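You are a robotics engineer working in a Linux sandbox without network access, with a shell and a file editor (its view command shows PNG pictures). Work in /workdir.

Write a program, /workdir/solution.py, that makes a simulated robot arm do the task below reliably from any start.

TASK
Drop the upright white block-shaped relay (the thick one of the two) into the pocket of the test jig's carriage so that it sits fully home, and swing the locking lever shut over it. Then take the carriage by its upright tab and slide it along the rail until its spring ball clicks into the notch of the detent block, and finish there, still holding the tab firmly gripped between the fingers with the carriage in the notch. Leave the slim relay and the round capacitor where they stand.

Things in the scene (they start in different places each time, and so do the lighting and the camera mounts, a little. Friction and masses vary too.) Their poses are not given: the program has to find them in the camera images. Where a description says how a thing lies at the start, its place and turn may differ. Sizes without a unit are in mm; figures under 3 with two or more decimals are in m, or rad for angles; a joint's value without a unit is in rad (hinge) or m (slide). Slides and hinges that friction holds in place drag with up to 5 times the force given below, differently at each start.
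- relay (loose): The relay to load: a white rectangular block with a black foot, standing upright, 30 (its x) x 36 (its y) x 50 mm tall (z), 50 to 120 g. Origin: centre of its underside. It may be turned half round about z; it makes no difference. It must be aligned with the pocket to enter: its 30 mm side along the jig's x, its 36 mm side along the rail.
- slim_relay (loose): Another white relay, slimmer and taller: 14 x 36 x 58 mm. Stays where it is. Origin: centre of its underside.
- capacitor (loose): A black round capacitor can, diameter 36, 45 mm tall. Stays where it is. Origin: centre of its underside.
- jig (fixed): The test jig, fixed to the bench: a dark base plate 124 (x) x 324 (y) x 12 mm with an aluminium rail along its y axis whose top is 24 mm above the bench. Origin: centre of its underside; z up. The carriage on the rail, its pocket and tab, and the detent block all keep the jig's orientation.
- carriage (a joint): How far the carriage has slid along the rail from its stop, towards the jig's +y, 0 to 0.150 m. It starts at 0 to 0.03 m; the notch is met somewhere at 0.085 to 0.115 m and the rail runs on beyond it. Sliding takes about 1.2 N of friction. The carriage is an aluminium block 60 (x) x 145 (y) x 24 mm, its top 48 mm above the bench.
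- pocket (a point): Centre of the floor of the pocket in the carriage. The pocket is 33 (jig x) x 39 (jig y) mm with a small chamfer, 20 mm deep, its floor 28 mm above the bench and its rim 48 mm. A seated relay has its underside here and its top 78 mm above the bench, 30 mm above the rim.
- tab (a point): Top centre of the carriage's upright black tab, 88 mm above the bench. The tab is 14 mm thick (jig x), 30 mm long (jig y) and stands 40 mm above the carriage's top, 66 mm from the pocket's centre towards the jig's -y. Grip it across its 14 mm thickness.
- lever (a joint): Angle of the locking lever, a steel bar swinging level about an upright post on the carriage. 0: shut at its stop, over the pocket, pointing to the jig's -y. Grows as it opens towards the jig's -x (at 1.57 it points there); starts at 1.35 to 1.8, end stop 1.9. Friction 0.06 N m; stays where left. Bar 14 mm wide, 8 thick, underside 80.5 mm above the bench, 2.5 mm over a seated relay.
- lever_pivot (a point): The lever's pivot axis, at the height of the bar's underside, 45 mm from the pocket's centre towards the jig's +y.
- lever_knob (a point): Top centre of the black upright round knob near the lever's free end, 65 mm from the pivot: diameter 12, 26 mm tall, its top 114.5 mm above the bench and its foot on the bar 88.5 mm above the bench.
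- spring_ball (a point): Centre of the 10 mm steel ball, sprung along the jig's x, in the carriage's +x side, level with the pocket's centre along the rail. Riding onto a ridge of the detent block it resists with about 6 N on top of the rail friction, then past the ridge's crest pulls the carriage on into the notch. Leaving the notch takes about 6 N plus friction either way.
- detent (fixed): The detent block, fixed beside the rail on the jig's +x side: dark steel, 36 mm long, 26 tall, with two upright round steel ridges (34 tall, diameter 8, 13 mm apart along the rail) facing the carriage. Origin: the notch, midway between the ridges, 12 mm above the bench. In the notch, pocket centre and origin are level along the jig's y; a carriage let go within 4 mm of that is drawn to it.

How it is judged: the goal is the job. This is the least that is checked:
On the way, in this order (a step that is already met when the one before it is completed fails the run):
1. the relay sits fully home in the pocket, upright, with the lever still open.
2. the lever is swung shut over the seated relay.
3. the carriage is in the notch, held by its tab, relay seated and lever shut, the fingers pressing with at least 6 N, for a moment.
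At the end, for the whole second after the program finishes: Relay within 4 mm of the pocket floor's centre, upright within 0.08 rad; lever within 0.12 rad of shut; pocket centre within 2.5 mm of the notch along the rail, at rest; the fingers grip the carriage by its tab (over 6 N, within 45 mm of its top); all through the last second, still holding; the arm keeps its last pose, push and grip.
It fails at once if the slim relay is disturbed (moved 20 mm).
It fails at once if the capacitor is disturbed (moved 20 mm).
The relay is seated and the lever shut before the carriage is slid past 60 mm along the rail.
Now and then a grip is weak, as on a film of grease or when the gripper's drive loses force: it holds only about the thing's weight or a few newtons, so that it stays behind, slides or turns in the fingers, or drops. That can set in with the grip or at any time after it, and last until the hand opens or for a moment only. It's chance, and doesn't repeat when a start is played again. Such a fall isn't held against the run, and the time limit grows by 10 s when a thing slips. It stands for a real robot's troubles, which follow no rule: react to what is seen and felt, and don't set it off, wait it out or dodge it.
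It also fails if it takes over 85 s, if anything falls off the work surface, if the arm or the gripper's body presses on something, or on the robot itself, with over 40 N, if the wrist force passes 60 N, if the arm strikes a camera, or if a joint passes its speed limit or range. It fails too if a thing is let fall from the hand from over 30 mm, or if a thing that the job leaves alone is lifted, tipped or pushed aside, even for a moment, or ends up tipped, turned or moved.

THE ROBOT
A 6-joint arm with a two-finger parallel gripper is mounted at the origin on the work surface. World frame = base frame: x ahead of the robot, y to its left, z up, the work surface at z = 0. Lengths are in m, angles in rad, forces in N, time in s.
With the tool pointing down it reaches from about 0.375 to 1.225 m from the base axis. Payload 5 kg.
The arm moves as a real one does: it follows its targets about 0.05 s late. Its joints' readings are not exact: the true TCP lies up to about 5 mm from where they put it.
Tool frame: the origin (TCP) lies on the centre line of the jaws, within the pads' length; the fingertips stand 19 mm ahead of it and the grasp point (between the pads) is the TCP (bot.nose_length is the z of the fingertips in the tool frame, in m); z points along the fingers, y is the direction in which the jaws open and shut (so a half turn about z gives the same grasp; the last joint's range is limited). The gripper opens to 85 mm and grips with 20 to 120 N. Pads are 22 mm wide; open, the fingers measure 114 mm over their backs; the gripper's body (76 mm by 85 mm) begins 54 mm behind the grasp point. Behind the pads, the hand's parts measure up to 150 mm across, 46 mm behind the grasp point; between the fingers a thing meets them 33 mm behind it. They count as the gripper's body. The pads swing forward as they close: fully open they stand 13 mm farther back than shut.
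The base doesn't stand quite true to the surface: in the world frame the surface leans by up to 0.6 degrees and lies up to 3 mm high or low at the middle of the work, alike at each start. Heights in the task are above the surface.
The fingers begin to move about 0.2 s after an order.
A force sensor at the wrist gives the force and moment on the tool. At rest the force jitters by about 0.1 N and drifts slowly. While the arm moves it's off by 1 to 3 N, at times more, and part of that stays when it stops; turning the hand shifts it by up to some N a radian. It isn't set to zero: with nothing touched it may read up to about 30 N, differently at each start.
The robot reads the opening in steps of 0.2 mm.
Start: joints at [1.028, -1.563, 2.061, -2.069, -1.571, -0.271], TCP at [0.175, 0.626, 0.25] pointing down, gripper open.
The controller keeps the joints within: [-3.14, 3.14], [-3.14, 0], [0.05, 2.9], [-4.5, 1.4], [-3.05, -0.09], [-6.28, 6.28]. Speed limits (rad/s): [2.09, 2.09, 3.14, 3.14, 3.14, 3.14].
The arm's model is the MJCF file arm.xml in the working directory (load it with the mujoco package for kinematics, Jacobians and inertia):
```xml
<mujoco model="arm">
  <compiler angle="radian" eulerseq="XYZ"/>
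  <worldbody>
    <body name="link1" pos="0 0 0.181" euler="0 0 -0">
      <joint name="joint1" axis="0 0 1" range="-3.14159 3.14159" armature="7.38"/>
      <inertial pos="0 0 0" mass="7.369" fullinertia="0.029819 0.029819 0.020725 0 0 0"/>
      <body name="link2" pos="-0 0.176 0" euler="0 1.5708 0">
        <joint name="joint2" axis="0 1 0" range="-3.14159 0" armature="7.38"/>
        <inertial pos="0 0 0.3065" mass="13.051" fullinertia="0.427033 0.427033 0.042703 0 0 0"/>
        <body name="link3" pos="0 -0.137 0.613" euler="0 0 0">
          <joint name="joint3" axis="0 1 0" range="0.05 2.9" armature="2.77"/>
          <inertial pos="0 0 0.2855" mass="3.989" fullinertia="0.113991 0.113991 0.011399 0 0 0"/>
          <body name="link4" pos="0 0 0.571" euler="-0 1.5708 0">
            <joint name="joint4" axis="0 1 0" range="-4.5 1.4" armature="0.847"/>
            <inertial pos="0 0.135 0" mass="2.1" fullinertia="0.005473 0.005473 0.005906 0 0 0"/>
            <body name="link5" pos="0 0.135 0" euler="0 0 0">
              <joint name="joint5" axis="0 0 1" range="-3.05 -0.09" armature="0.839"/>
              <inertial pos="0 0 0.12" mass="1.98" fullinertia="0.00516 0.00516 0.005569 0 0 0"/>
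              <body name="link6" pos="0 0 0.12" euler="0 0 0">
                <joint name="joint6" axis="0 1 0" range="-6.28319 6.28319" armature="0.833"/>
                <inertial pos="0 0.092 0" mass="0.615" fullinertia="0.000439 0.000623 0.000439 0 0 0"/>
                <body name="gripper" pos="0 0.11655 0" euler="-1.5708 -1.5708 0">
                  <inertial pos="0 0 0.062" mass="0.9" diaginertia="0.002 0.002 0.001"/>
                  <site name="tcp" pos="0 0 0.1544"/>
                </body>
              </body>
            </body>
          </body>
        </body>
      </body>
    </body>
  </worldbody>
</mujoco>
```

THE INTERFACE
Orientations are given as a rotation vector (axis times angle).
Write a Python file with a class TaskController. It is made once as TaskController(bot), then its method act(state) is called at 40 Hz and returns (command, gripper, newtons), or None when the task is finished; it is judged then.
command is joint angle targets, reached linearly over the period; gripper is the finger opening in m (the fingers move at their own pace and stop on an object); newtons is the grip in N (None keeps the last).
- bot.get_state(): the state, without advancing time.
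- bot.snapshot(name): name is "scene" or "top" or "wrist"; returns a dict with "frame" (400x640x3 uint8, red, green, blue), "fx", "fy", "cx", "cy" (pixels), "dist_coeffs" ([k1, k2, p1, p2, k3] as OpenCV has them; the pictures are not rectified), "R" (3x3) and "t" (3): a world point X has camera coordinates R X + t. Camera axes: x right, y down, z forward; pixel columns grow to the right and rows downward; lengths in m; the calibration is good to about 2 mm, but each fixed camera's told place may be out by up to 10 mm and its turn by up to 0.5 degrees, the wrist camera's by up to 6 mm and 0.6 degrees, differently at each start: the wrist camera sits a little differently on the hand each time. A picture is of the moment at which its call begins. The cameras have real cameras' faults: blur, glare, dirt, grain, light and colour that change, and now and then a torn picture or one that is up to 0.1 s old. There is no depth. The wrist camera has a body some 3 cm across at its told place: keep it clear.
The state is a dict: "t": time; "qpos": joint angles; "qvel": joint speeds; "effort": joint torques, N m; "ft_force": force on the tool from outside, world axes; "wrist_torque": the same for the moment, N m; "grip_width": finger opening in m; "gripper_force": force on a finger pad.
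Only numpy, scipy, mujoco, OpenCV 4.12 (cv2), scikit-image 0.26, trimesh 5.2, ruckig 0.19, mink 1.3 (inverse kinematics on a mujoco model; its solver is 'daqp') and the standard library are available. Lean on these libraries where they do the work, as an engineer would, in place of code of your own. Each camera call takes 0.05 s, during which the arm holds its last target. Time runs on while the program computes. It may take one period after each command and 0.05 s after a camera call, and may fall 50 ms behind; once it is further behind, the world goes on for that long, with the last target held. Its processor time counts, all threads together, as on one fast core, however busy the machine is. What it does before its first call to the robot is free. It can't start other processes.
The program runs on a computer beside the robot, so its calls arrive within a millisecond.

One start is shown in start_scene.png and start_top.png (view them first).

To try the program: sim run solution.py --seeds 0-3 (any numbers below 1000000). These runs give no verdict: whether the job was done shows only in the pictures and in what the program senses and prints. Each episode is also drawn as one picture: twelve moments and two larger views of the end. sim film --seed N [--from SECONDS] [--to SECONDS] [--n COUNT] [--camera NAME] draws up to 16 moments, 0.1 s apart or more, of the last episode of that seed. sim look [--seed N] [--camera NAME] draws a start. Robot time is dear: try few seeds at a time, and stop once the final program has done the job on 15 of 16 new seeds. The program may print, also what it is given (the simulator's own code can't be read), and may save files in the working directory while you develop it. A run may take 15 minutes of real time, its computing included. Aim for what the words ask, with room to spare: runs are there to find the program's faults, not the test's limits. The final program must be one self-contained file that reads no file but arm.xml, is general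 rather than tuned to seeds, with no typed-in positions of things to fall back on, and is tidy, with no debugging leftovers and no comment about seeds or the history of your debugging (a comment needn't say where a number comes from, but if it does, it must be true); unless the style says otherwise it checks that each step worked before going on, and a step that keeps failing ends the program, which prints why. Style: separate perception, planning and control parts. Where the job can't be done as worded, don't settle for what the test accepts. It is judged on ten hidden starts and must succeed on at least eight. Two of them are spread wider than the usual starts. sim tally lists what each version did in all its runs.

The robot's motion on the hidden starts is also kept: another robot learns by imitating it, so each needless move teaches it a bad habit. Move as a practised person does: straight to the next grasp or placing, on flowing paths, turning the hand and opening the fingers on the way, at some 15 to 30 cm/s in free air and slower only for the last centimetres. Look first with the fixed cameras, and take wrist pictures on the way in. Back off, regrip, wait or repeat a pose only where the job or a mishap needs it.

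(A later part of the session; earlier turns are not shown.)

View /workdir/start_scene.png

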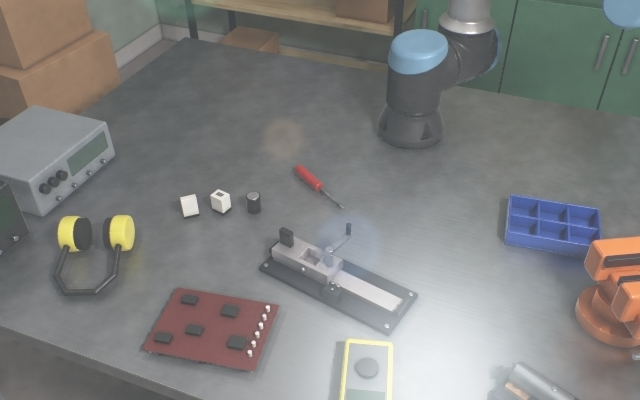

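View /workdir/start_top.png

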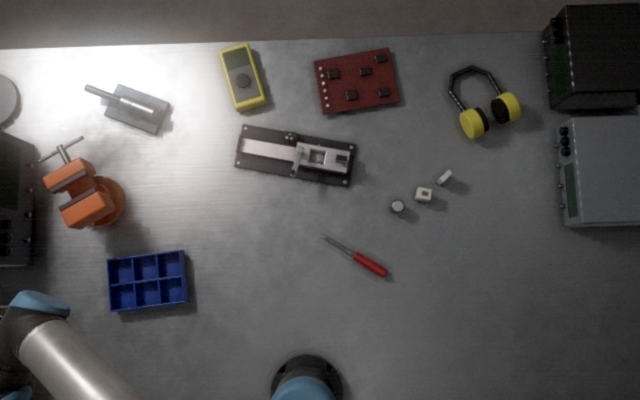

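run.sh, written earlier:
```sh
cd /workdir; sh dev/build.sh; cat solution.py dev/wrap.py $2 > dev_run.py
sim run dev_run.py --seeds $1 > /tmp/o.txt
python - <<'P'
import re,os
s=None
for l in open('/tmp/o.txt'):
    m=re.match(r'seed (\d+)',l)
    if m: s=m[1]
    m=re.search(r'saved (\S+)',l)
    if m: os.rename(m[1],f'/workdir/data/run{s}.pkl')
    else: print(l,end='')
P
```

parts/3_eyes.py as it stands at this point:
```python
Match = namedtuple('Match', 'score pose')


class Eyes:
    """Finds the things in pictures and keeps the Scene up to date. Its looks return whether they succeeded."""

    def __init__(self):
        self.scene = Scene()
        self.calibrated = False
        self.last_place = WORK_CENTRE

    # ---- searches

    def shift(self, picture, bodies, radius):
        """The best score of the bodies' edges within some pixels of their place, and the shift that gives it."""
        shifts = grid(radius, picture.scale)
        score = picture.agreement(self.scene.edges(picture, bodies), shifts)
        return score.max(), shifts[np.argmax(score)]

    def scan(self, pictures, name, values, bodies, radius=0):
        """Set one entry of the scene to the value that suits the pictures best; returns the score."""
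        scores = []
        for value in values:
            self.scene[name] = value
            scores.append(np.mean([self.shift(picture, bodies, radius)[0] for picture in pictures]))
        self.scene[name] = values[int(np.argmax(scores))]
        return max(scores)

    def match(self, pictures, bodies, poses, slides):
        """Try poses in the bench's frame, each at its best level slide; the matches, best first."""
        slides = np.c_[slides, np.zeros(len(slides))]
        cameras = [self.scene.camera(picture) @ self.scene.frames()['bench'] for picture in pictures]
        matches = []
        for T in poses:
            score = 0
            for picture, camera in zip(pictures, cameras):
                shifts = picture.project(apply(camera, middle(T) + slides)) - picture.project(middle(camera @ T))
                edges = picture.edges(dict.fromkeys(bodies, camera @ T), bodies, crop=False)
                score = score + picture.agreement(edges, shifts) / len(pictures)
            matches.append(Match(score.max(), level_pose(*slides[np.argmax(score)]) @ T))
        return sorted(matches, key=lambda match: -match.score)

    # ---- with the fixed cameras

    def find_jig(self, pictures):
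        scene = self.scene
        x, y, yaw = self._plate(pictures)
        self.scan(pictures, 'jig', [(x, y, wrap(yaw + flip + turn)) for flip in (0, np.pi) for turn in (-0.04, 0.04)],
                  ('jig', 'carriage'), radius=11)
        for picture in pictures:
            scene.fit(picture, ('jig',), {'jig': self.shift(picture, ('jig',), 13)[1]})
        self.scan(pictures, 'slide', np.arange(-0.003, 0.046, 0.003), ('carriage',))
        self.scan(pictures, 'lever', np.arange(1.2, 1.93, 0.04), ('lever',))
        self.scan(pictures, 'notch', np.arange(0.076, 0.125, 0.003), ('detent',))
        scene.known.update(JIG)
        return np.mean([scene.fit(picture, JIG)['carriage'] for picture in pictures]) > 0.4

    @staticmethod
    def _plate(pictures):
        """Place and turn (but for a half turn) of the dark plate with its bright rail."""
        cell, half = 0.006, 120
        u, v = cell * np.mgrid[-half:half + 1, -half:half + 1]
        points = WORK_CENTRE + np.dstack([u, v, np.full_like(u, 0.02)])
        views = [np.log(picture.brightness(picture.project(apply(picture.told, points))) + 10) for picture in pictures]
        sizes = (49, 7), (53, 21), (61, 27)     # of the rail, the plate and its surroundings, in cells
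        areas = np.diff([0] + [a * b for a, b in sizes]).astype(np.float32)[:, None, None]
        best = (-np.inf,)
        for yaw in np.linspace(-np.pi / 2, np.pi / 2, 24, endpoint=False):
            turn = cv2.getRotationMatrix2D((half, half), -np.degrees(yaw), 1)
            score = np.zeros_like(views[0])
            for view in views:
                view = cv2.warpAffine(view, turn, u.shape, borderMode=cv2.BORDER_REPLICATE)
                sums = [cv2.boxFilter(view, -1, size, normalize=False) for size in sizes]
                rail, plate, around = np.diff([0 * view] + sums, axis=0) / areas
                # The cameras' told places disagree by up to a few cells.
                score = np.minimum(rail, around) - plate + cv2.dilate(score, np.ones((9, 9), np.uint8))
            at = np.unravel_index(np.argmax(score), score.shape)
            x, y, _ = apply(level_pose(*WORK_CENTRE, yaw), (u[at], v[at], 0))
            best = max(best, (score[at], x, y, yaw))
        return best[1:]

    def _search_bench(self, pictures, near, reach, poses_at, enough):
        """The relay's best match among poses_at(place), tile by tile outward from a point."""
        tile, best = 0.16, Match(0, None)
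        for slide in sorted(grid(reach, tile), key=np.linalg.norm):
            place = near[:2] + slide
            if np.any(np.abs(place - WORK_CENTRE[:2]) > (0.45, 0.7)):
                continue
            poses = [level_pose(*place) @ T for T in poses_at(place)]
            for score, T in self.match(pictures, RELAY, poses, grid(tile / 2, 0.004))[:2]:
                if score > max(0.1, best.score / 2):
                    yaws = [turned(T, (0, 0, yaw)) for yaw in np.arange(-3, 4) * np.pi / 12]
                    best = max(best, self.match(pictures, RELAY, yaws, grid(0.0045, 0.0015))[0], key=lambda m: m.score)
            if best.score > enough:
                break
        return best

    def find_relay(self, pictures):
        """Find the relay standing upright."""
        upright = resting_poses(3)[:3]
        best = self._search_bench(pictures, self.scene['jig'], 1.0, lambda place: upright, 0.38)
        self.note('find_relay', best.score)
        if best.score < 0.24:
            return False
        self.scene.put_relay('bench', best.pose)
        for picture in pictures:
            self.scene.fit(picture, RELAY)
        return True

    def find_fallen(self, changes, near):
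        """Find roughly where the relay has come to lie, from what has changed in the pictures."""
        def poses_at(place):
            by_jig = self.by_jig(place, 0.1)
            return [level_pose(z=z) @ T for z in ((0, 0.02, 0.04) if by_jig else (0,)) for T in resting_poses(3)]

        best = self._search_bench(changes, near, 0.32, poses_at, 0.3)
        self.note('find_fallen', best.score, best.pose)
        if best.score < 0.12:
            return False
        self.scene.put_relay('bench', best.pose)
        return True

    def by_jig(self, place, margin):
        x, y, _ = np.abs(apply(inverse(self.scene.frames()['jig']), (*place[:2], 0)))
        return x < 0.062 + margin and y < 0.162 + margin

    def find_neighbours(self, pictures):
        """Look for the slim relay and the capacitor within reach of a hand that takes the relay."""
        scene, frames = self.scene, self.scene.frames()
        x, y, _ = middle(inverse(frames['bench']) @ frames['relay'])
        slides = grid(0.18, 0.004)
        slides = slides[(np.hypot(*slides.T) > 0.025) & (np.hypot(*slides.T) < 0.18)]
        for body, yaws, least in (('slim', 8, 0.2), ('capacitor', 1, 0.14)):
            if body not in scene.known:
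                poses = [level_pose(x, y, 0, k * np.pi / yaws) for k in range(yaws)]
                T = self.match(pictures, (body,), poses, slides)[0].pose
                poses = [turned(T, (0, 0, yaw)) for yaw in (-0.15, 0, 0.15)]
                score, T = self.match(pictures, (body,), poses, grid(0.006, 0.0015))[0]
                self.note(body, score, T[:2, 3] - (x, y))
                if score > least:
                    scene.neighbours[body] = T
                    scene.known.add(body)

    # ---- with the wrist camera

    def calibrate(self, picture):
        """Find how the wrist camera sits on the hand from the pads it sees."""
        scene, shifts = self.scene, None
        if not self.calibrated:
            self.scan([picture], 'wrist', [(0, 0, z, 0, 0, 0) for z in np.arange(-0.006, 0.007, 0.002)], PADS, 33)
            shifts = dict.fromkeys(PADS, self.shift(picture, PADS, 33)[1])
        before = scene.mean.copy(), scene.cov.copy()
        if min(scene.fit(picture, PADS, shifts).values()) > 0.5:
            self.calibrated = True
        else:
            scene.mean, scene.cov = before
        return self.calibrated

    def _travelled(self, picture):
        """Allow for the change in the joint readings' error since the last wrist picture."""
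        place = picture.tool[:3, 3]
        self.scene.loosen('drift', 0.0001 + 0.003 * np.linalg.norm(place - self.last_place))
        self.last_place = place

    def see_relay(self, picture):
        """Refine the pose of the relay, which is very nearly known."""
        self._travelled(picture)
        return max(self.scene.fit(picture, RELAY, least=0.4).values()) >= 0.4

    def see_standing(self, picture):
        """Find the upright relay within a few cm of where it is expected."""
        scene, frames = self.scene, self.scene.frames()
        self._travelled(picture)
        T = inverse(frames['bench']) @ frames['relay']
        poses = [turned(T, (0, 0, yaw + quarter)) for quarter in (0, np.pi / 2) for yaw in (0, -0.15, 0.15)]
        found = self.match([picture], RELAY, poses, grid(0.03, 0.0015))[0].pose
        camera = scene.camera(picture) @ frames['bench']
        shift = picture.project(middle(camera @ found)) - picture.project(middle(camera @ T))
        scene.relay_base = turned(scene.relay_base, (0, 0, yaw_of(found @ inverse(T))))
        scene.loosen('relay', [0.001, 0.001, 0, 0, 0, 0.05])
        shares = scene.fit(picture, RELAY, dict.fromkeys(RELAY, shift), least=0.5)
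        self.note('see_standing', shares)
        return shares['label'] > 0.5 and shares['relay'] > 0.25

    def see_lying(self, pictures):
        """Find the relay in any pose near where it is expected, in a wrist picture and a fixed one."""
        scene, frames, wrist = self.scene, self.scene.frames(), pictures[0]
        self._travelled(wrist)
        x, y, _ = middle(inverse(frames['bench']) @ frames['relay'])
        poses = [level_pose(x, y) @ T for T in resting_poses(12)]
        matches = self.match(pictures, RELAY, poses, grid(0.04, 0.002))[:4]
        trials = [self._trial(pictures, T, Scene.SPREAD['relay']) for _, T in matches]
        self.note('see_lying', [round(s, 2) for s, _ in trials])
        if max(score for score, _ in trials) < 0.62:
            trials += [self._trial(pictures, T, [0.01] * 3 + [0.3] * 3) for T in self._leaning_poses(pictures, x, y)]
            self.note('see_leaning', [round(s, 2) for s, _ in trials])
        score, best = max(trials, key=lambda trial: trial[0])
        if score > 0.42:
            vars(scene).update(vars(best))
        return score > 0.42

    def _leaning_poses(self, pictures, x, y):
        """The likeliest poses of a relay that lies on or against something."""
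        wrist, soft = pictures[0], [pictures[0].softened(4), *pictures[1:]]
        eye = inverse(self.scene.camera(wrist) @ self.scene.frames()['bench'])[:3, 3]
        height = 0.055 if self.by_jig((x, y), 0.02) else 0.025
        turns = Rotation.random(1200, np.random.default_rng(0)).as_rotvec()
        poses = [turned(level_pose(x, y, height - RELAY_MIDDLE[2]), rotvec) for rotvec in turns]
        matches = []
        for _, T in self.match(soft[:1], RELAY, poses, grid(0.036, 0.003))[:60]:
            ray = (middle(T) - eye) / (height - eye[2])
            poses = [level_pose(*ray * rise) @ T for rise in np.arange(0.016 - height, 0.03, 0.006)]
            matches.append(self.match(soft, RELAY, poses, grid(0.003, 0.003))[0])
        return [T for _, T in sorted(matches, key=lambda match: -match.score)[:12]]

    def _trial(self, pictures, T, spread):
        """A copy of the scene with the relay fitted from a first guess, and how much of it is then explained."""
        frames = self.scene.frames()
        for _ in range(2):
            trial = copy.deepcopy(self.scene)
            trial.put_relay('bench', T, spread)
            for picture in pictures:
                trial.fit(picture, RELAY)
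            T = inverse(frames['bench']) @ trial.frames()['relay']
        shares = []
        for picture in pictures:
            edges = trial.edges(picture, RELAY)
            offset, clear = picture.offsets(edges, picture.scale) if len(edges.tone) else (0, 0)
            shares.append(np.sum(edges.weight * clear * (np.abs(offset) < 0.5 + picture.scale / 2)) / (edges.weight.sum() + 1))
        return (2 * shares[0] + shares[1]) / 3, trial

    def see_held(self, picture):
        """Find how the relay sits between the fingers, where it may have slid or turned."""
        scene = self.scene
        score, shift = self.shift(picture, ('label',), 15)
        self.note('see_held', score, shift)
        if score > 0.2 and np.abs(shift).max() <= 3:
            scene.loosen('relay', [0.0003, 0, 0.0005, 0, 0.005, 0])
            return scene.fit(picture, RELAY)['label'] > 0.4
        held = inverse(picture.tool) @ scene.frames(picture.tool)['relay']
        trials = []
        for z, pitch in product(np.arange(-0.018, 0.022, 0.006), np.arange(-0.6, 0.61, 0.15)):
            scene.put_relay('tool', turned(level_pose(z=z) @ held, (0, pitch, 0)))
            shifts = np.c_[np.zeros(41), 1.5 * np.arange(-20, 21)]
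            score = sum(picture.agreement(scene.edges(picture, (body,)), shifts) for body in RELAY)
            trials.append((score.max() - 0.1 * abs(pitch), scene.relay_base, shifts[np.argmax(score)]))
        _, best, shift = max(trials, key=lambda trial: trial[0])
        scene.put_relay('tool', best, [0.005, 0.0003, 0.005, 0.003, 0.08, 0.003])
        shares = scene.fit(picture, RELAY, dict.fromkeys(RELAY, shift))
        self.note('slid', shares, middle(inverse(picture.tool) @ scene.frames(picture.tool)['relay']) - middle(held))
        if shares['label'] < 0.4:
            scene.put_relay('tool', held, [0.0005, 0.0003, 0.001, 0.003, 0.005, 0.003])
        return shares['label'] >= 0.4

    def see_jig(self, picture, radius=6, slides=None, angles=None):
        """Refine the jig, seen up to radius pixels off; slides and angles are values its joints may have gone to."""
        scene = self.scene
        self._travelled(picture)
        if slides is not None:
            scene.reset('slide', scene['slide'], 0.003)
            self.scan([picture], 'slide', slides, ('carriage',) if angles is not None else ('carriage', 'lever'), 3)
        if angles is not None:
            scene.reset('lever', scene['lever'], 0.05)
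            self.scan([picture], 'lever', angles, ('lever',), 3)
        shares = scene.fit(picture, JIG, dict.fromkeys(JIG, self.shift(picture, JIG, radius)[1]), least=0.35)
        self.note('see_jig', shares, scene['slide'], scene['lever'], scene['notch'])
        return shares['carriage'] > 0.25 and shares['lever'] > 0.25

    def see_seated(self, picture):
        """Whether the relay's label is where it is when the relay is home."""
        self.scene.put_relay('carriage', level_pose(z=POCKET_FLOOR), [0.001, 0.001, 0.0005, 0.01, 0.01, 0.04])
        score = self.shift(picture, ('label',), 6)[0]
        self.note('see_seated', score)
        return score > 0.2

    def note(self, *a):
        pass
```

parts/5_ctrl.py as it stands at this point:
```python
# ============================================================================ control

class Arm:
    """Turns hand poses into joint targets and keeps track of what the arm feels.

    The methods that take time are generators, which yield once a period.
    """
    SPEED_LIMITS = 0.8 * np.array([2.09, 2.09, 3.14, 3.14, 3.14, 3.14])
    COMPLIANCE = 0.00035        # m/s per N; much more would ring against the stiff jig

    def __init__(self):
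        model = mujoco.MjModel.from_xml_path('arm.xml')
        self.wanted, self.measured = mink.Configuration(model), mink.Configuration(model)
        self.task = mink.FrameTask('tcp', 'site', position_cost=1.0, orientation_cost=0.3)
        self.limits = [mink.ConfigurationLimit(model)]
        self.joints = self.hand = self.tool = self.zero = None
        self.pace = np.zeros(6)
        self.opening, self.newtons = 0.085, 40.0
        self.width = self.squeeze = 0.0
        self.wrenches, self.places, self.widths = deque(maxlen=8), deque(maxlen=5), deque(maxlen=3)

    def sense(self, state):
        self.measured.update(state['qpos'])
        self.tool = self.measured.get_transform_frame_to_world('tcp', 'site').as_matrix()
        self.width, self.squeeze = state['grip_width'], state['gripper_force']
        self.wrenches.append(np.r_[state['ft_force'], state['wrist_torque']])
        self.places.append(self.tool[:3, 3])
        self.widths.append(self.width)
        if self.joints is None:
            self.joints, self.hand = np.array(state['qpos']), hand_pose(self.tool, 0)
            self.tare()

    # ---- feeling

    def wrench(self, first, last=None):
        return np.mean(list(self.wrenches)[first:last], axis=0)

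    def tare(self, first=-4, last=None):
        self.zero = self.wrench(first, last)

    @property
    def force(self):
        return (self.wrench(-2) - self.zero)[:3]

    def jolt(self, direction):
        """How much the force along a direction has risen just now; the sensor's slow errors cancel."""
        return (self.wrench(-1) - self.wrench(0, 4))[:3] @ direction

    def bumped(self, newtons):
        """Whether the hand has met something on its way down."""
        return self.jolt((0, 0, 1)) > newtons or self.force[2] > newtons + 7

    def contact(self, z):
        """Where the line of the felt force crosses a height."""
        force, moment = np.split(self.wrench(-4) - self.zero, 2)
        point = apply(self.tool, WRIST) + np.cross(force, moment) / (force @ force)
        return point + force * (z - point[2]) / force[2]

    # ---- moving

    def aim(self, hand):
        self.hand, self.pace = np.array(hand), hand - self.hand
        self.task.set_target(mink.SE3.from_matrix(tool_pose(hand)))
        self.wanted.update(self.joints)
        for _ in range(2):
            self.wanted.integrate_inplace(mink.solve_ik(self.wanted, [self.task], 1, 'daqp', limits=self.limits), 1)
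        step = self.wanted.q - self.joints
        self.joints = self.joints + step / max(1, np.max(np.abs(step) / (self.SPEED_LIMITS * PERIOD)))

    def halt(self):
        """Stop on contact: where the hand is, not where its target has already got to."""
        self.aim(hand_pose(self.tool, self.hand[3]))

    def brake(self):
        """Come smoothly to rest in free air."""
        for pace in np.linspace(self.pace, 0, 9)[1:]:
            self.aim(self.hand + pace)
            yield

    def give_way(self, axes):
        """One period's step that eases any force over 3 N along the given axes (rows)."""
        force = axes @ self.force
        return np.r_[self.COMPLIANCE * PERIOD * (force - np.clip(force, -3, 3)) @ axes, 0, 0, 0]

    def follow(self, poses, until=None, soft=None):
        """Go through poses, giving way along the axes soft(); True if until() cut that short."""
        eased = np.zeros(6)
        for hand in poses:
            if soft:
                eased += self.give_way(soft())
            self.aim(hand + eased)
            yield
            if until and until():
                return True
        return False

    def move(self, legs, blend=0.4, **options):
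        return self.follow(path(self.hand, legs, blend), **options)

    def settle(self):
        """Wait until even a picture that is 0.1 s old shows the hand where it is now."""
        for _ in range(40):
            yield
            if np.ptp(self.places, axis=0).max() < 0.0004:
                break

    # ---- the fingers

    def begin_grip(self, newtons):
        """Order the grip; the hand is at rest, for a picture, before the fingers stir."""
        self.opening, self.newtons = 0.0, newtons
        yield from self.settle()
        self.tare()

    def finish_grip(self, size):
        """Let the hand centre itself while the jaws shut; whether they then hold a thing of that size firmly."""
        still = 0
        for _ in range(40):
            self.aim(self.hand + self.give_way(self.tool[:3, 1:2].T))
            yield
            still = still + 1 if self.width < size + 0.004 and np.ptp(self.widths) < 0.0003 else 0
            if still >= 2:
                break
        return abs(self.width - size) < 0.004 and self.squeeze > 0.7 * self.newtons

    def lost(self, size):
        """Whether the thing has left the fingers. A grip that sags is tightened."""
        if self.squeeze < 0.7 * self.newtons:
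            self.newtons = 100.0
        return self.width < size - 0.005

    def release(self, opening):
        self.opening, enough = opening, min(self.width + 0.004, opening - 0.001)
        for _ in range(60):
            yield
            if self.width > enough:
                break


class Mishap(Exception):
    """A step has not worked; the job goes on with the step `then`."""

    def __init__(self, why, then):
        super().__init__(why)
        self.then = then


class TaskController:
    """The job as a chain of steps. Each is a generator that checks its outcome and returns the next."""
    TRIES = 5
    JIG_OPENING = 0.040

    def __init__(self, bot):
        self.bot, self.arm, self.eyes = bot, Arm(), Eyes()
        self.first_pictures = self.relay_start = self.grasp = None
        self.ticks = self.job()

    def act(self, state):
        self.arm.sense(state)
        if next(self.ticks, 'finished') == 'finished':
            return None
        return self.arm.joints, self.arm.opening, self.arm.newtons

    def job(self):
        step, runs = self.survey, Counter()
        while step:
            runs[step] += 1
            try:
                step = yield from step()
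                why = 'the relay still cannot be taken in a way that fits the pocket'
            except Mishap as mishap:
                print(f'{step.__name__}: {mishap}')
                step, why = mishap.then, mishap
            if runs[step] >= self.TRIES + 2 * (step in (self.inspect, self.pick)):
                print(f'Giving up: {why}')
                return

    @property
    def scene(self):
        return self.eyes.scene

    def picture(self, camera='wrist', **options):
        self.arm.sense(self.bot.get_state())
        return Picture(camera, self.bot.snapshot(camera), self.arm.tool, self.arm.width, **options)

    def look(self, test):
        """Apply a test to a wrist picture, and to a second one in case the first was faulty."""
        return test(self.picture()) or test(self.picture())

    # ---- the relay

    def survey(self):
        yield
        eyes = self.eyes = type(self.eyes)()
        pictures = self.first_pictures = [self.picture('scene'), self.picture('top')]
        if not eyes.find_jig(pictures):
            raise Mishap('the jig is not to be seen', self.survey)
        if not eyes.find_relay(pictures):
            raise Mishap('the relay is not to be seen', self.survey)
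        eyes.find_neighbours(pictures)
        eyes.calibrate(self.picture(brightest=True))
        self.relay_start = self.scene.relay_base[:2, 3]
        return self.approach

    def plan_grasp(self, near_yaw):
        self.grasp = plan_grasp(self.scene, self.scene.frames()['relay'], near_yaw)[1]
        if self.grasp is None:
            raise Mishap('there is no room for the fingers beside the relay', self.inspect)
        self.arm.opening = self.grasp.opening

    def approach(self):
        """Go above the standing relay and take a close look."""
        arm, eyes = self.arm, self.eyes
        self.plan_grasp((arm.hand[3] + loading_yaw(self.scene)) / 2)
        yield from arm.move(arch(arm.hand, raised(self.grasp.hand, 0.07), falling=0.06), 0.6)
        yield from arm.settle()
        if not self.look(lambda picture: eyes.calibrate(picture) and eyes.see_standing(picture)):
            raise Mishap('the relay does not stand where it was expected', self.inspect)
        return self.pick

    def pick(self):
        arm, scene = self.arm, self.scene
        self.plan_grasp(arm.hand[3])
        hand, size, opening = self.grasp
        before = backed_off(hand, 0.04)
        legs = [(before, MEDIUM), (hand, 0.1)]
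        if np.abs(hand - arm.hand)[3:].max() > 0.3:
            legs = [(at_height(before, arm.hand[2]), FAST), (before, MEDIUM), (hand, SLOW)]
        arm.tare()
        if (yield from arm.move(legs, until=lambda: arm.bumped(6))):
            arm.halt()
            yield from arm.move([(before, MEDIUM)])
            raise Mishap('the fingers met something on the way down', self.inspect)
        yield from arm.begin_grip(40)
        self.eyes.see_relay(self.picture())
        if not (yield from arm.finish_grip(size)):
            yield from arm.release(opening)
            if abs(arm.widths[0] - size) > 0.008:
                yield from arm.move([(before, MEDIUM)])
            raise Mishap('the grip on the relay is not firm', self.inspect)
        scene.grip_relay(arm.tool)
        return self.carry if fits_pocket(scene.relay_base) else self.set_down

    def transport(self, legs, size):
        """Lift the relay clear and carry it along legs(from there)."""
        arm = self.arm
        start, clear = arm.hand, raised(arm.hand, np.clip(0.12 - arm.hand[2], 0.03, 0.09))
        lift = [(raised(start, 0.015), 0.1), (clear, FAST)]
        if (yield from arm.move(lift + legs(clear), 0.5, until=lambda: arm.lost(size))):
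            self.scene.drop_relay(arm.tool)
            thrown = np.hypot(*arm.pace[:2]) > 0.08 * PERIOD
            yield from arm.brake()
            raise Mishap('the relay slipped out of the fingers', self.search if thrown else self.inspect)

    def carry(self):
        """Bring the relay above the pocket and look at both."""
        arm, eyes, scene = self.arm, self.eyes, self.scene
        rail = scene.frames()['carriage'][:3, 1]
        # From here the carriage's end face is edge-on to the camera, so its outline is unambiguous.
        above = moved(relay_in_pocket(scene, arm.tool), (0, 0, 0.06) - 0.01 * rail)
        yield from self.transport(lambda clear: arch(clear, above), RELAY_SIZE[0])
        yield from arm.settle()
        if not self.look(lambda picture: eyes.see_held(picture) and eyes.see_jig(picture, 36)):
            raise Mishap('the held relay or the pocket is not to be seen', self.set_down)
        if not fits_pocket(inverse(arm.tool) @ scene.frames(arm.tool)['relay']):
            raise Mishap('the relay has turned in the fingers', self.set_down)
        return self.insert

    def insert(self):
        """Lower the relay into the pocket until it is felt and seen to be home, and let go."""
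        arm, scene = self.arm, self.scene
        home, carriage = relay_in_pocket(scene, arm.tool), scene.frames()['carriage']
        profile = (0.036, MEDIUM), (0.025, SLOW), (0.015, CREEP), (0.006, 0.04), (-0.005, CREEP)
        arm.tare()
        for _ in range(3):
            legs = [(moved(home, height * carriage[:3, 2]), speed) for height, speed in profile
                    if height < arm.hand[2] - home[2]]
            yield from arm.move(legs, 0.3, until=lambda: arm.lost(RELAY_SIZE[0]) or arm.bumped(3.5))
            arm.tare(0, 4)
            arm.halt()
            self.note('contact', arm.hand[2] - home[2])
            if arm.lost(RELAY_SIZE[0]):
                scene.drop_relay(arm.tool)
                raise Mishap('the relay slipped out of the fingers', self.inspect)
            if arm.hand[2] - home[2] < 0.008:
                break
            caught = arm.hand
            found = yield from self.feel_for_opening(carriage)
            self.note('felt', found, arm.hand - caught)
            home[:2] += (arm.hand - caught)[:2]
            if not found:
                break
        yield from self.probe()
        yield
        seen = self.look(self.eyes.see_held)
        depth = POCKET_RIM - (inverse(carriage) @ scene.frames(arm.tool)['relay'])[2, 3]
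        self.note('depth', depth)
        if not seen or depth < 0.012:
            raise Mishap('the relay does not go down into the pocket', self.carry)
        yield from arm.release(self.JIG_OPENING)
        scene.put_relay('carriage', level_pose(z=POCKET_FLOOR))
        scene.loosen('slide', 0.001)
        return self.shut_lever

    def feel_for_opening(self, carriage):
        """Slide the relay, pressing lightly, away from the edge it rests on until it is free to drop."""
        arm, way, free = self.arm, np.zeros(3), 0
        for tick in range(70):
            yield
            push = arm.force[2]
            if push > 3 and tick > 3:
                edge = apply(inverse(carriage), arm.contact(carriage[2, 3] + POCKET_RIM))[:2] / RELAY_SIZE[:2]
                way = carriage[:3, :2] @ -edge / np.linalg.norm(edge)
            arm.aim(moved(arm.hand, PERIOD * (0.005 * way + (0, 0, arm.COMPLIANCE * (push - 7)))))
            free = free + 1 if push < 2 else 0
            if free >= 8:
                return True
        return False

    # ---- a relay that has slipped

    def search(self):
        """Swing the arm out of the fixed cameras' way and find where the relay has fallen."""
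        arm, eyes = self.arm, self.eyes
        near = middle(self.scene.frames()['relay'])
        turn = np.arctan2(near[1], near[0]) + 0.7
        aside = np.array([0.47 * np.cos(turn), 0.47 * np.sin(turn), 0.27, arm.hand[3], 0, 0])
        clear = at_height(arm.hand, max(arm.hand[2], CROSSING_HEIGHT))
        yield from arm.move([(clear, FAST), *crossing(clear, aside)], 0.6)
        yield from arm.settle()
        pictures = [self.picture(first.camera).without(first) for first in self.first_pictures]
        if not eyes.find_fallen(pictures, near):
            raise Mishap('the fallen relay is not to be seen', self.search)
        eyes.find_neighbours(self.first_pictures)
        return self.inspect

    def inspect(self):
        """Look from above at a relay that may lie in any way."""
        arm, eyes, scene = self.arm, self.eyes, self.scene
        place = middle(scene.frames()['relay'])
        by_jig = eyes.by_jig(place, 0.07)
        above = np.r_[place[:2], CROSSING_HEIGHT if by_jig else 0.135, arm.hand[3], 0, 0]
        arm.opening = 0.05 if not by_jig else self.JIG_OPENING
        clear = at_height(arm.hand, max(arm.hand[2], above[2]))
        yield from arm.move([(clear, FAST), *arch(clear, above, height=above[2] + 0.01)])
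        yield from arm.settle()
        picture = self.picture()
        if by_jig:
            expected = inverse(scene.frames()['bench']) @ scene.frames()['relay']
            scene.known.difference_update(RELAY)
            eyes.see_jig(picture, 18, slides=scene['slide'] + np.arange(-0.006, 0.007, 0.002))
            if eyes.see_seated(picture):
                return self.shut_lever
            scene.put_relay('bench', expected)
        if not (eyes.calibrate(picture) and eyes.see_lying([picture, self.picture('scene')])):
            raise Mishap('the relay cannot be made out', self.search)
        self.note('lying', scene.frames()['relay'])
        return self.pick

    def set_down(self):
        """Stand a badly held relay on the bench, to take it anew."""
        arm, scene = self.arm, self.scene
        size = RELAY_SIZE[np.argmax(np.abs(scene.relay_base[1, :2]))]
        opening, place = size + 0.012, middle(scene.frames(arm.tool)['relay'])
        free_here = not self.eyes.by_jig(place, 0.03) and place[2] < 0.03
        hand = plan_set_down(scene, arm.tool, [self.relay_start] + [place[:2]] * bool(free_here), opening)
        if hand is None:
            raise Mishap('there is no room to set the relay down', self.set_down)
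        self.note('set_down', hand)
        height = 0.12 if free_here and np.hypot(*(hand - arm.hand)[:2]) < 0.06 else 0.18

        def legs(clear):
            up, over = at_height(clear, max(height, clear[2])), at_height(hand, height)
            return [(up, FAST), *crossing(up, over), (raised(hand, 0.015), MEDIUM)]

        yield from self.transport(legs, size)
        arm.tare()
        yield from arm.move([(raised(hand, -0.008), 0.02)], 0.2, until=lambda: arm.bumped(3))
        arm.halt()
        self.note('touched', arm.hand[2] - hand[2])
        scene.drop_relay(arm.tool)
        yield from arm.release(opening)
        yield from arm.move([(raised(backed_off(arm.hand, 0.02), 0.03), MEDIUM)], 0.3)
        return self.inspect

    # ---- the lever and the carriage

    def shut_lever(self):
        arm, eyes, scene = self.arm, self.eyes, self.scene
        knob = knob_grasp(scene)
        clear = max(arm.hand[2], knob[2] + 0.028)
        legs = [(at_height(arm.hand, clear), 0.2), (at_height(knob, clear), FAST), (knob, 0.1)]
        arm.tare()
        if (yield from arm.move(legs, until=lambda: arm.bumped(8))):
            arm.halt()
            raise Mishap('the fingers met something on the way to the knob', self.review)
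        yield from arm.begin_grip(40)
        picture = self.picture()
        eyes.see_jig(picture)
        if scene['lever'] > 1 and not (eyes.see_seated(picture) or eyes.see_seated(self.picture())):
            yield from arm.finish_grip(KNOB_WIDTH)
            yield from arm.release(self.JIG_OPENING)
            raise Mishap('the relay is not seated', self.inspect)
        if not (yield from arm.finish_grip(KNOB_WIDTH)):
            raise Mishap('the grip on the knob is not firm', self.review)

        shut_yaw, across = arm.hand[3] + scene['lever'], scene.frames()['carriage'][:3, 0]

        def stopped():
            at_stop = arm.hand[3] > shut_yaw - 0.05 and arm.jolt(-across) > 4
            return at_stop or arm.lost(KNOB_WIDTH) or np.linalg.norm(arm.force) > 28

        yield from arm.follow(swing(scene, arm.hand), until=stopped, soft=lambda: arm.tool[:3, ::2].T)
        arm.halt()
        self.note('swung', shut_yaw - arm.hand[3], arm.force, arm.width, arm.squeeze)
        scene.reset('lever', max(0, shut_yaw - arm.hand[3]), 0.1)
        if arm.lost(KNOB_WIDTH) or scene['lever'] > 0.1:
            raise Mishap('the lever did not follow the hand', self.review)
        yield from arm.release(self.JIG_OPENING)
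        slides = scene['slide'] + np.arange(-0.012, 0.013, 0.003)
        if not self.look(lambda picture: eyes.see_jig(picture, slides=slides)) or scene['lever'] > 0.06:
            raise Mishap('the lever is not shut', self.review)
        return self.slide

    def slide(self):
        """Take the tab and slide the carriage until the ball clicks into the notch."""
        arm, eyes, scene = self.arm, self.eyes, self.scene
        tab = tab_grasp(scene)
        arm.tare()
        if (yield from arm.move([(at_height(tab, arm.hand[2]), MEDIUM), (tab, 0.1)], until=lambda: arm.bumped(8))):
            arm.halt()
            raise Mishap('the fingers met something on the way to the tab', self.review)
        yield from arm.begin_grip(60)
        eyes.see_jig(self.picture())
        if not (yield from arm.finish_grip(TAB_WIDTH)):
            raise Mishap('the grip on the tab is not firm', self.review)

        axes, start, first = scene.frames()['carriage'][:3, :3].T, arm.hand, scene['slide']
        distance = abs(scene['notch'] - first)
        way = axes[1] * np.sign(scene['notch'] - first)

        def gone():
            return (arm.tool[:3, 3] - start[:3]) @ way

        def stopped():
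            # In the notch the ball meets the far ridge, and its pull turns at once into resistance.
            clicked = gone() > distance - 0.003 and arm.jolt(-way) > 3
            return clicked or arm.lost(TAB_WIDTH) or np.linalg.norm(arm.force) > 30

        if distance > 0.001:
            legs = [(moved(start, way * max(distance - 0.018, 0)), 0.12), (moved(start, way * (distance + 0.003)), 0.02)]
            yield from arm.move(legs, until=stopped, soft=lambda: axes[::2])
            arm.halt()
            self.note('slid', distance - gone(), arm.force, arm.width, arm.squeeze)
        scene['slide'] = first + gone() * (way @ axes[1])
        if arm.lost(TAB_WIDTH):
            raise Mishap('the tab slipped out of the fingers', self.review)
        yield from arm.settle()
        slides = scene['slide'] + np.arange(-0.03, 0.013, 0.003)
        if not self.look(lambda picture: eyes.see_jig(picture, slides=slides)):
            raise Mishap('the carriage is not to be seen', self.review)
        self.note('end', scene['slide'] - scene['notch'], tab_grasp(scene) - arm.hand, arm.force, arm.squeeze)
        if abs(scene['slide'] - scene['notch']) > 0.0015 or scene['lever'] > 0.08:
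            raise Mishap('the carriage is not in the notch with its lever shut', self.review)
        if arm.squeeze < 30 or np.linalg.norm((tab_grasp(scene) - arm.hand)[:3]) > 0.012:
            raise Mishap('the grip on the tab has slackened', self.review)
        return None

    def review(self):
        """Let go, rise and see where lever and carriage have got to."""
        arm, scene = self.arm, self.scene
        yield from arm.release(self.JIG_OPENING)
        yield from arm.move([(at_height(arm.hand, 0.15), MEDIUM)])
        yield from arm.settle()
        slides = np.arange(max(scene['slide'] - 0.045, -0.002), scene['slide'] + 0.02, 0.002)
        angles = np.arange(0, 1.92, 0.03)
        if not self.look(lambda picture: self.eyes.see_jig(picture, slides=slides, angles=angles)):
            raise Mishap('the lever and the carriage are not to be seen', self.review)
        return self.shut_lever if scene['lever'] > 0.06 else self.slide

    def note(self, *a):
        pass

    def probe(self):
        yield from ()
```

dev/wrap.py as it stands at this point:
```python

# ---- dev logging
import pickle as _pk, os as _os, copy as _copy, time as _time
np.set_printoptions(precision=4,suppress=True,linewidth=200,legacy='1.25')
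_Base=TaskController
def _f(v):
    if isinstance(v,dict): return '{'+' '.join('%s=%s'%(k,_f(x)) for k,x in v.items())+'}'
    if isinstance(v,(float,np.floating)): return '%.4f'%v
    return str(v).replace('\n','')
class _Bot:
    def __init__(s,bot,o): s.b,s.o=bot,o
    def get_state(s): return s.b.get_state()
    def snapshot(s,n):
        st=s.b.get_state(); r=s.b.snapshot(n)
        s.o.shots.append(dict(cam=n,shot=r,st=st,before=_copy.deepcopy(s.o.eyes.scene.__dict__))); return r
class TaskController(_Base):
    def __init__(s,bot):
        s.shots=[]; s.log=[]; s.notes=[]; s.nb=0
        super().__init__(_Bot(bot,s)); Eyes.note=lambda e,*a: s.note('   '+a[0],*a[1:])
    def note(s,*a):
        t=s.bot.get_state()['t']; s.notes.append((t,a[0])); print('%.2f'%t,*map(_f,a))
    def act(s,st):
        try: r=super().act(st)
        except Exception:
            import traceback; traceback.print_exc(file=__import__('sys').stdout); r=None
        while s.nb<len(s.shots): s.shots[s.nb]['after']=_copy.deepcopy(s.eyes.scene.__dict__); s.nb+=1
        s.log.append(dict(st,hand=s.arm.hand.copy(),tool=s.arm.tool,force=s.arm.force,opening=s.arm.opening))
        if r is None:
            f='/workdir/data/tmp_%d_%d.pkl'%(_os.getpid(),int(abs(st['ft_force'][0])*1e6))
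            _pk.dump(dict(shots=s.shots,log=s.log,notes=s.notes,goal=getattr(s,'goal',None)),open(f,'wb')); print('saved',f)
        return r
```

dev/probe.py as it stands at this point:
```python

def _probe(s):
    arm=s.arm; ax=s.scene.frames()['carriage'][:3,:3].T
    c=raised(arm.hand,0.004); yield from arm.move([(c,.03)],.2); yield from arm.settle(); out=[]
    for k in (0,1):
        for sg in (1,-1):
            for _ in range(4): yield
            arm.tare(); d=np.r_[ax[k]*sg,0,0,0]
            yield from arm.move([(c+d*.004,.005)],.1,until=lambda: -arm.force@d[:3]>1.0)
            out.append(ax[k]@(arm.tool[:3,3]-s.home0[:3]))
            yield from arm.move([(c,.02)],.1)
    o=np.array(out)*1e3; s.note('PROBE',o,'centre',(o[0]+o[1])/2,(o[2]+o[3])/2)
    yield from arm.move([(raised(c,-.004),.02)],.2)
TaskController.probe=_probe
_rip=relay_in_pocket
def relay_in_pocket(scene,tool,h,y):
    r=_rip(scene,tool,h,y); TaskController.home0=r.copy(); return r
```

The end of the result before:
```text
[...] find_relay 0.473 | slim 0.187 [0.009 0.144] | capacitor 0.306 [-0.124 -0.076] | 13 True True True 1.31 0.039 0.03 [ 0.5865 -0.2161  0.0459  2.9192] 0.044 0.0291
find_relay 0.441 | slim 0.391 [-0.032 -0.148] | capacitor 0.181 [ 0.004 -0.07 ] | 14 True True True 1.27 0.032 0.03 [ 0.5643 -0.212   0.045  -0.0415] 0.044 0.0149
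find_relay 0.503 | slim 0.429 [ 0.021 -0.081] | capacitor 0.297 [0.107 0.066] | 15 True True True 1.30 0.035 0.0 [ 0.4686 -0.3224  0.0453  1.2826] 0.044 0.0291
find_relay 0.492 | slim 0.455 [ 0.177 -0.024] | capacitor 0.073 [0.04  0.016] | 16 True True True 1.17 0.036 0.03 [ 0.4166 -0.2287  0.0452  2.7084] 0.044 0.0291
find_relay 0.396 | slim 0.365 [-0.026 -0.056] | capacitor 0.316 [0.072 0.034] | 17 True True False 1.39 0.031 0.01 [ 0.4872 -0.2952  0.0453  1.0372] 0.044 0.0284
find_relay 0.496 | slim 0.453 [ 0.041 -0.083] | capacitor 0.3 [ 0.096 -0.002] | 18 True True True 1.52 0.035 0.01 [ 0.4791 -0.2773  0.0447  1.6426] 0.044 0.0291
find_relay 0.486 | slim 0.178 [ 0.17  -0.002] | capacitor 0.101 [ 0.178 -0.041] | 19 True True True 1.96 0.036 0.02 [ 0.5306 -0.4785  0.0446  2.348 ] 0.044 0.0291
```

```bash
cd /workdir; export OMP_NUM_THREADS=1; python - <<'E'
p='parts/3_eyes.py'; s=open(p).read()
s=s.replace('''        slides = slides[(np.hypot(*slides.T) > 0.025) & (np.hypot(*slides.T) < 0.18)]
''','''        slides = slides[np.linalg.norm((x, y) + slides - self.relay_start, axis=1) > 0.042]
''').replace('''        """Look for the slim relay and the capacitor within reach of a hand that takes the relay."""''','''        """Look, in the first pictures, for the slim relay and the capacitor around where the relay is now."""''')
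s=s.replace('''        self.scene.put_relay('bench', best.pose)
        for picture in pictures:''','''        self.scene.put_relay('bench', best.pose)
        self.relay_start = best.pose[:2, 3]
        for picture in pictures:''').replace("        self.calibrated = False\n","        self.calibrated = False\n        self.relay_start = None\n")
s=s.replace('''        if min(scene.fit(picture, PADS, shifts).values()) > 0.5:
            self.calibrated = True
        else:
            scene.mean, scene.cov = before
        return self.calibrated
''','''        shares = scene.fit(picture, PADS, shifts).values()
        self.note('cal', list(shares))
        if min(shares) > 0.3 and sum(shares) > 1.15:
            self.calibrated = True
        else:
            scene.mean, scene.cov = before
''')
s=s.replace('''        scene, frames = self.scene, self.scene.frames()
        self._travelled(picture)
        T = inverse''','''        self.calibrate(picture)
        self._travelled(picture)
        scene, frames = self.scene, self.scene.frames()
        T = inverse''').replace('''        scene, frames, wrist = self.scene, self.scene.frames(), pictures[0]
        self._travelled(wrist)
''','''        self.calibrate(pictures[0])
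        self._travelled(pictures[0])
        scene, frames = self.scene, self.scene.frames()
''')
open(p,'w').write(s)
p='parts/5_ctrl.py'; s=open(p).read()
s=s.replace("self.look(lambda picture: eyes.calibrate(picture) and eyes.see_standing(picture))","self.look(eyes.see_standing)").replace("not (eyes.calibrate(picture) and eyes.see_lying([picture, self.picture('scene')]))","not eyes.see_lying([picture, self.picture('scene')])")
s=s.replace("        self.relay_start = self.scene.relay_base[:2, 3]\n","").replace("self.first_pictures = self.relay_start = self.grasp","self.first_pictures = self.grasp").replace("[self.relay_start]","[self.eyes.relay_start]")
open(p,'w').write(s)
E
sh dev/run.sh 4-7 dev/probe.py
```

```text
seed 4: ran (8.11 s, 0.61 s of it while the program computed)
  peaks (forces smoothed over 0.04 s; joint_speed as a share of its limit): {'wrist_N': 5.2, 'joint_speed': 0.32}
  printed:
    0.68    find_relay 0.4590
    0.73    slim 0.4022 [-0.0495  0.0425]
    0.73    capacitor 0.2411 [-0.0415 -0.0655]
    0.78    cal [0.7641114447985854, 0.8819177095360843]
    5.41    cal [0.8899714511535032, 0.6978494589194782]
    5.41    see_standing {relay=0.8905 label=0.7486}
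    Traceback (most recent call last):
      File "/workdir/dev_run.py", line 1437, in act
        try: r=super().act(st)
               ~~~~~~~~~~~^^^^
      File "/workdir/dev_run.py", line 1090, in act
        if next(self.ticks, 'finished') == 'finished':
           ~~~~^^^^^^^^^^^^^^^^^^^^^^^^
      File "/workdir/dev_run.py", line 1099, in job
        step = yield from step()
               ^^^^^^^^^^^^^^^^^
      File "/workdir/dev_run.py", line 1189, in carry
        above = moved(relay_in_pocket(scene, arm.tool), (0, 0, 0.06) - 0.01 * rail)
                      ~~~~~~~~~~~~~~~^^^^^^^^^^^^^^^^^
    TypeError: relay_in_pocket() missing 2 required positional arguments: 'h' and 'y'
seed 5: ran (7.12 s, 0.14 s of it while the program computed)
  peaks (forces smoothed over 0.04 s; joint_speed as a share of its limit): {'wrist_N': 5.68, 'joint_speed': 0.32}
  printed:
    0.27    find_relay 0.4441
    0.27    slim 0.4260 [ 0.0705 -0.084 ]
    0.27    capacitor 0.1117 [-0.0395  0.1015]
    0.32    cal [0.7680230347508279, 0.9116056963034143]
    4.42    cal [0.8783039126909332, 0.76248122601634]
    4.42    see_standing {relay=0.8583 label=0.9191}
    Traceback (most recent call last):
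      File "/workdir/dev_run.py", line 1437, in act
        try: r=super().act(st)
               ~~~~~~~~~~~^^^^
      File "/workdir/dev_run.py", line 1090, in act
        if next(self.ticks, 'finished') == 'finished':
           ~~~~^^^^^^^^^^^^^^^^^^^^^^^^
      File "/workdir/dev_run.py", line 1099, in job
        step = yield from step()
               ^^^^^^^^^^^^^^^^^
      File "/workdir/dev_run.py", line 1189, in carry
        above = moved(relay_in_pocket(scene, arm.tool), (0, 0, 0.06) - 0.01 * rail)
                      ~~~~~~~~~~~~~~~^^^^^^^^^^^^^^^^^
    TypeError: relay_in_pocket() missing 2 required positional arguments: 'h' and 'y'
seed 6: ran (7.63 s, 0.38 s of it while the program computed)
  peaks (forces smoothed over 0.04 s; joint_speed as a share of its limit): {'wrist_N': 6.07, 'joint_speed': 0.32}
  printed:
    0.46    find_relay 0.4081
    0.46    slim 0.0966 [-0.0745 -0.0745]
    0.51    capacitor 0.2895 [-0.068 -0.072]
    0.56    cal [0.7340760898875142, 0.9123384417775272]
    4.91    cal [0.6454219553216052, 0.778571792914506]
    4.91    see_standing {relay=0.8688 label=0.9104}
    Traceback (most recent call last):
      File "/workdir/dev_run.py", line 1437, in act
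        try: r=super().act(st)
               ~~~~~~~~~~~^^^^
      File "/workdir/dev_run.py", line 1090, in act
        if next(self.ticks, 'finished') == 'finished':
           ~~~~^^^^^^^^^^^^^^^^^^^^^^^^
      File "/workdir/dev_run.py", line 1099, in job
        step = yield from step()
               ^^^^^^^^^^^^^^^^^
      File "/workdir/dev_run.py", line 1189, in carry
        above = moved(relay_in_pocket(scene, arm.tool), (0, 0, 0.06) - 0.01 * rail)
                      ~~~~~~~~~~~~~~~^^^^^^^^^^^^^^^^^
    TypeError: relay_in_pocket() missing 2 required positional arguments: 'h' and 'y'
seed 7: ran (7.55 s, 0.25 s of it while the program computed)
  peaks (forces smoothed over 0.04 s; joint_speed as a share of its limit): {'wrist_N': 5.86, 'joint_speed': 0.32}
  printed:
    0.33    find_relay 0.4980
    0.33    slim 0.3898 [ 0.0055 -0.0745]
    0.38    capacitor 0.3361 [ 0.104 -0.016]
    0.42    cal [0.9038353031751162, 0.9012300076033678]
    4.85    cal [0.41323766057140837, 0.8974179091062405]
    4.85    see_standing {relay=0.8586 label=0.9250}
    Traceback (most recent call last):
      File "/workdir/dev_run.py", line 1437, in act
        try: r=super().act(st)
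               ~~~~~~~~~~~^^^^
      File "/workdir/dev_run.py", line 1090, in act
        if next(self.ticks, 'finished') == 'finished':
           ~~~~^^^^^^^^^^^^^^^^^^^^^^^^
      File "/workdir/dev_run.py", line 1099, in job
        step = yield from step()
               ^^^^^^^^^^^^^^^^^
      File "/workdir/dev_run.py", line 1189, in carry
        above = moved(relay_in_pocket(scene, arm.tool), (0, 0, 0.06) - 0.01 * rail)
                      ~~~~~~~~~~~~~~~^^^^^^^^^^^^^^^^^
    TypeError: relay_in_pocket() missing 2 required positional arguments: 'h' and 'y'
seed 4 drawn, picture: /workdir/pics/film_30_4.png
seed 5 drawn, picture: /workdir/pics/film_30_5.png
seed 6 drawn, picture: /workdir/pics/film_30_6.png
seed 7 drawn, picture: /workdir/pics/film_30_7.png
4 run
```

```bash
cd /workdir; export OMP_NUM_THREADS=1; wc -l parts/*; sed -i 's/def relay_in_pocket(scene,tool,h,y)/def relay_in_pocket(scene,tool)/; s/_rip(scene,tool,h,y)/_rip(scene,tool)/' dev/probe.py
python - <<'E'
p='/workdir/dev/wrap.py'; s=open(p).read()
s=s.replace("    if isinstance(v,(float","    if isinstance(v,list): return '['+' '.join(map(_f,v))+']'\n    if isinstance(v,(float").replace("'%s=%s'%(k,_f(x))","'%s=%.2f'%(k[:4],x)")
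open(p,'w').write(s)
E
sh dev/run.sh 4-7 dev/probe.py
```

```text
   24 parts/0_head.py
  146 parts/1_geom.py
  280 parts/2_percep.py
  284 parts/3_eyes.py
  196 parts/4_plan.py
  484 parts/5_ctrl.py
 1414 total
seed 4: ran (26.92 s, 0.62 s of it while the program computed)
  peaks (forces smoothed over 0.04 s; joint_speed as a share of its limit): {'wrist_N': 11.32, 'joint_speed': 0.56}
  printed:
    0.68    find_relay 0.4590
    0.74    slim 0.4022 [-0.0495  0.0425]
    0.74    capacitor 0.2411 [-0.0415 -0.0655]
    0.79    cal [0.7641 0.8821]
    5.42    cal [0.8898 0.6980]
    5.42    see_standing {rela=0.88 labe=0.75}
    9.77    see_held 0.5588 [0. 0.]
    9.77    see_jig {carr=0.78 jig=0.73 leve=0.81 dete=0.84} 0.0199 1.4033 0.0960
    11.49 contact 0.0014
    14.62 PROBE [ 1.5794 -1.4939  2.1888 -1.0179] centre 0.0427 0.5855
    15.09    see_held 0.4830 [0. 0.]
    15.09 depth 0.0185
    17.29    see_jig {carr=0.61 jig=0.72 leve=0.66 dete=0.00} 0.0200 1.4046 0.0962
    17.29    see_seated 0.4750
    19.29 swung -0.0118 [-5.4373 -2.63    3.4473] 0.0102 44.9310
    19.59    see_jig {carr=0.75 jig=0.70 leve=0.65 dete=0.00} 0.0200 0.0024 0.0962
    20.69    see_jig {carr=0.62 jig=0.74 leve=0.52 dete=0.00} 0.0200 0.0014 0.0962
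    22.69 slid -0.0001 [ 1.4833 -4.3695  0.4895] 0.0130 60.8860
    22.84    see_jig {carr=0.71 jig=0.67 leve=0.50 dete=0.83} 0.0908 0.0014 0.0962
    22.84 end -0.0054 [-0.0015 -0.0051 -0.0009 -0.0008  0.0001  0.0003] [ 0.7752 -1.1837 -0.0923] 60.6255
    slide: the carriage is not in the notch with its lever shut
    24.02    see_jig {carr=0.78 jig=0.81 leve=0.53 dete=0.91} 0.0951 0.0018 0.0962
    25.17    see_jig {carr=0.74 jig=0.69 leve=0.54 dete=0.81} 0.0956 0.0003 0.0963
    25.62    see_jig {carr=0.69 jig=0.67 leve=0.54 dete=0.83} 0.0958 0.0001 0.0963
    25.62 end -0.0005 [ 0.0005  0.0009 -0.0003 -0.      0.0002 -0.0006] [ 0.7306 -1.2249  2.6003] 64.0502
seed 5: ran (22.71 s, 0.16 s of it while the program computed)
  peaks (forces smoothed over 0.04 s; joint_speed as a share of its limit): {'wrist_N': 14.04, 'joint_speed': 0.56}
  printed:
    0.28    find_relay 0.4441
    0.28    slim 0.4260 [ 0.0705 -0.084 ]
    0.28    capacitor 0.1117 [-0.0395  0.1015]
    0.33    cal [0.7681 0.9118]
    4.43    cal [0.8794 0.7789]
    4.43    see_standing {rela=0.86 labe=0.92}
    7.71    see_held 0.5250 [0. 0.]
    7.71    see_jig {carr=0.70 jig=0.49 leve=0.80 dete=0.00} 0.0076 1.7355 0.0965
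    9.48 contact 0.0006
    12.63 PROBE [ 1.8988 -1.2615  1.3479 -1.8839] centre 0.3186 -0.2680
    13.11    see_held 0.4388 [0. 0.]
    13.11 depth 0.0192
    15.51    see_jig {carr=0.60 jig=0.57 leve=0.70 dete=0.00} 0.0075 1.7364 0.0966
    15.51    see_seated 0.4436
    17.78 swung -0.0192 [-7.4399 -2.2203  2.4267] 0.0102 44.8248
    18.08    see_jig {carr=0.70 jig=0.38 leve=0.72 dete=0.00} 0.0075 -0.0045 0.0966
    19.18    see_jig {carr=0.62 jig=0.44 leve=0.60 dete=0.00} 0.0076 -0.0053 0.0966
    21.26 slid 0.0007 [ 0.3425 -5.8019  3.3536] 0.0128 65.4091
    21.41    see_jig {carr=0.61 jig=0.27 leve=0.64 dete=0.70} 0.0964 -0.0049 0.0965
    21.41 end -0.0001 [-0.0003  0.0004  0.0002 -0.0006 -0.0013  0.0007] [ 1.0049 -0.2241  0.2359] 64.8829
seed 6: ran (23.25 s, 0.28 s of it while the program computed)
  peaks (forces smoothed over 0.04 s; joint_speed as a share of its limit): {'wrist_N': 18.12, 'joint_speed': 0.55}
  printed:
    0.40    find_relay 0.4081
    0.40    slim 0.0966 [-0.0745 -0.0745]
    0.40    capacitor 0.2895 [-0.068 -0.072]
    0.45    cal [0.7373 0.9134]
    4.80    cal [0.5864 0.7882]
    4.80    see_standing {rela=0.87 labe=0.91}
    8.65    see_held 0.3936 [0. 0.]
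    8.65    see_jig {carr=0.71 jig=0.55 leve=0.72 dete=0.00} 0.0035 1.4273 0.1041
    10.38 contact 0.0013
    13.50 PROBE [ 1.5818 -1.441   1.4412 -1.7438] centre 0.0704 -0.1513
    13.97    see_held 0.3100 [0. 0.]
    13.97 depth 0.0188
    16.20    see_jig {carr=0.52 jig=0.38 leve=0.70 dete=0.00} 0.0032 1.4276 0.1041
    16.20    see_seated 0.2865
    18.23 swung -0.0134 [-7.6292 -1.9677  2.8377] 0.0102 44.7807
    18.52    see_jig {carr=0.76 jig=0.64 leve=0.75 dete=0.00} 0.0034 0.0004 0.1041
    19.62    see_jig {carr=0.81 jig=0.69 leve=0.67 dete=0.00} 0.0033 -0.0007 0.1041
    21.80 slid 0.0006 [ 2.0684 -6.4201  1.9327] 0.0130 59.7055
    21.95    see_jig {carr=0.77 jig=0.61 leve=0.67 dete=0.66} 0.1041 -0.0012 0.1035
    21.95 end 0.0006 [ 0.0001  0.0003 -0.0001 -0.0015 -0.0013  0.0011] [ 1.6986  0.1477 -1.0086] 59.0575
seed 7: ran (23.38 s, 0.33 s of it while the program computed)
  peaks (forces smoothed over 0.04 s; joint_speed as a share of its limit): {'wrist_N': 22.6, 'joint_speed': 0.55}
  printed:
    0.36    find_relay 0.4980
    0.41    slim 0.3898 [ 0.0055 -0.0745]
    0.41    capacitor 0.3361 [ 0.104 -0.016]
    0.46    cal [0.9032 0.9008]
    4.88    cal [0.4137 0.8977]
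    4.88    see_standing {rela=0.87 labe=0.93}
    8.46    see_held 0.6031 [0. 0.]
    8.46    see_jig {carr=0.74 jig=0.72 leve=0.74 dete=0.00} 0.0043 1.6106 0.1113
    10.26 contact 0.0002
    13.38 PROBE [ 1.4054 -1.7093  1.2074 -2.036 ] centre -0.1519 -0.4143
    13.86    see_held 0.5462 [0. 0.]
    13.86 depth 0.0196
    16.18    see_jig {carr=0.54 jig=0.70 leve=0.64 dete=0.00} 0.0042 1.6159 0.1113
    16.18    see_seated 0.4381
    18.33 swung -0.0114 [-8.3736 -2.0815  2.3349] 0.0102 45.0532
    18.63    see_jig {carr=0.79 jig=0.72 leve=0.66 dete=0.00} 0.0041 0.0026 0.1113
    19.73    see_jig {carr=0.75 jig=0.85 leve=0.58 dete=0.00} 0.0039 0.0028 0.1113
    21.93 slid 0.0013 [ 1.3447 -6.7927  1.8974] 0.0130 59.4672
    22.08    see_jig {carr=0.71 jig=0.69 leve=0.57 dete=0.83} 0.1104 0.0030 0.1106
    22.08 end -0.0002 [ 0.0002 -0.0001 -0.0006 -0.001  -0.0005  0.0015] [0.9138 0.2471 0.1577] 59.0631
seed 4 drawn, picture: /workdir/pics/film_34_4.png
seed 5 drawn, picture: /workdir/pics/film_34_5.png
seed 6 drawn, picture: /workdir/pics/film_34_6.png
seed 7 drawn, picture: /workdir/pics/film_34_7.png
4 run
```

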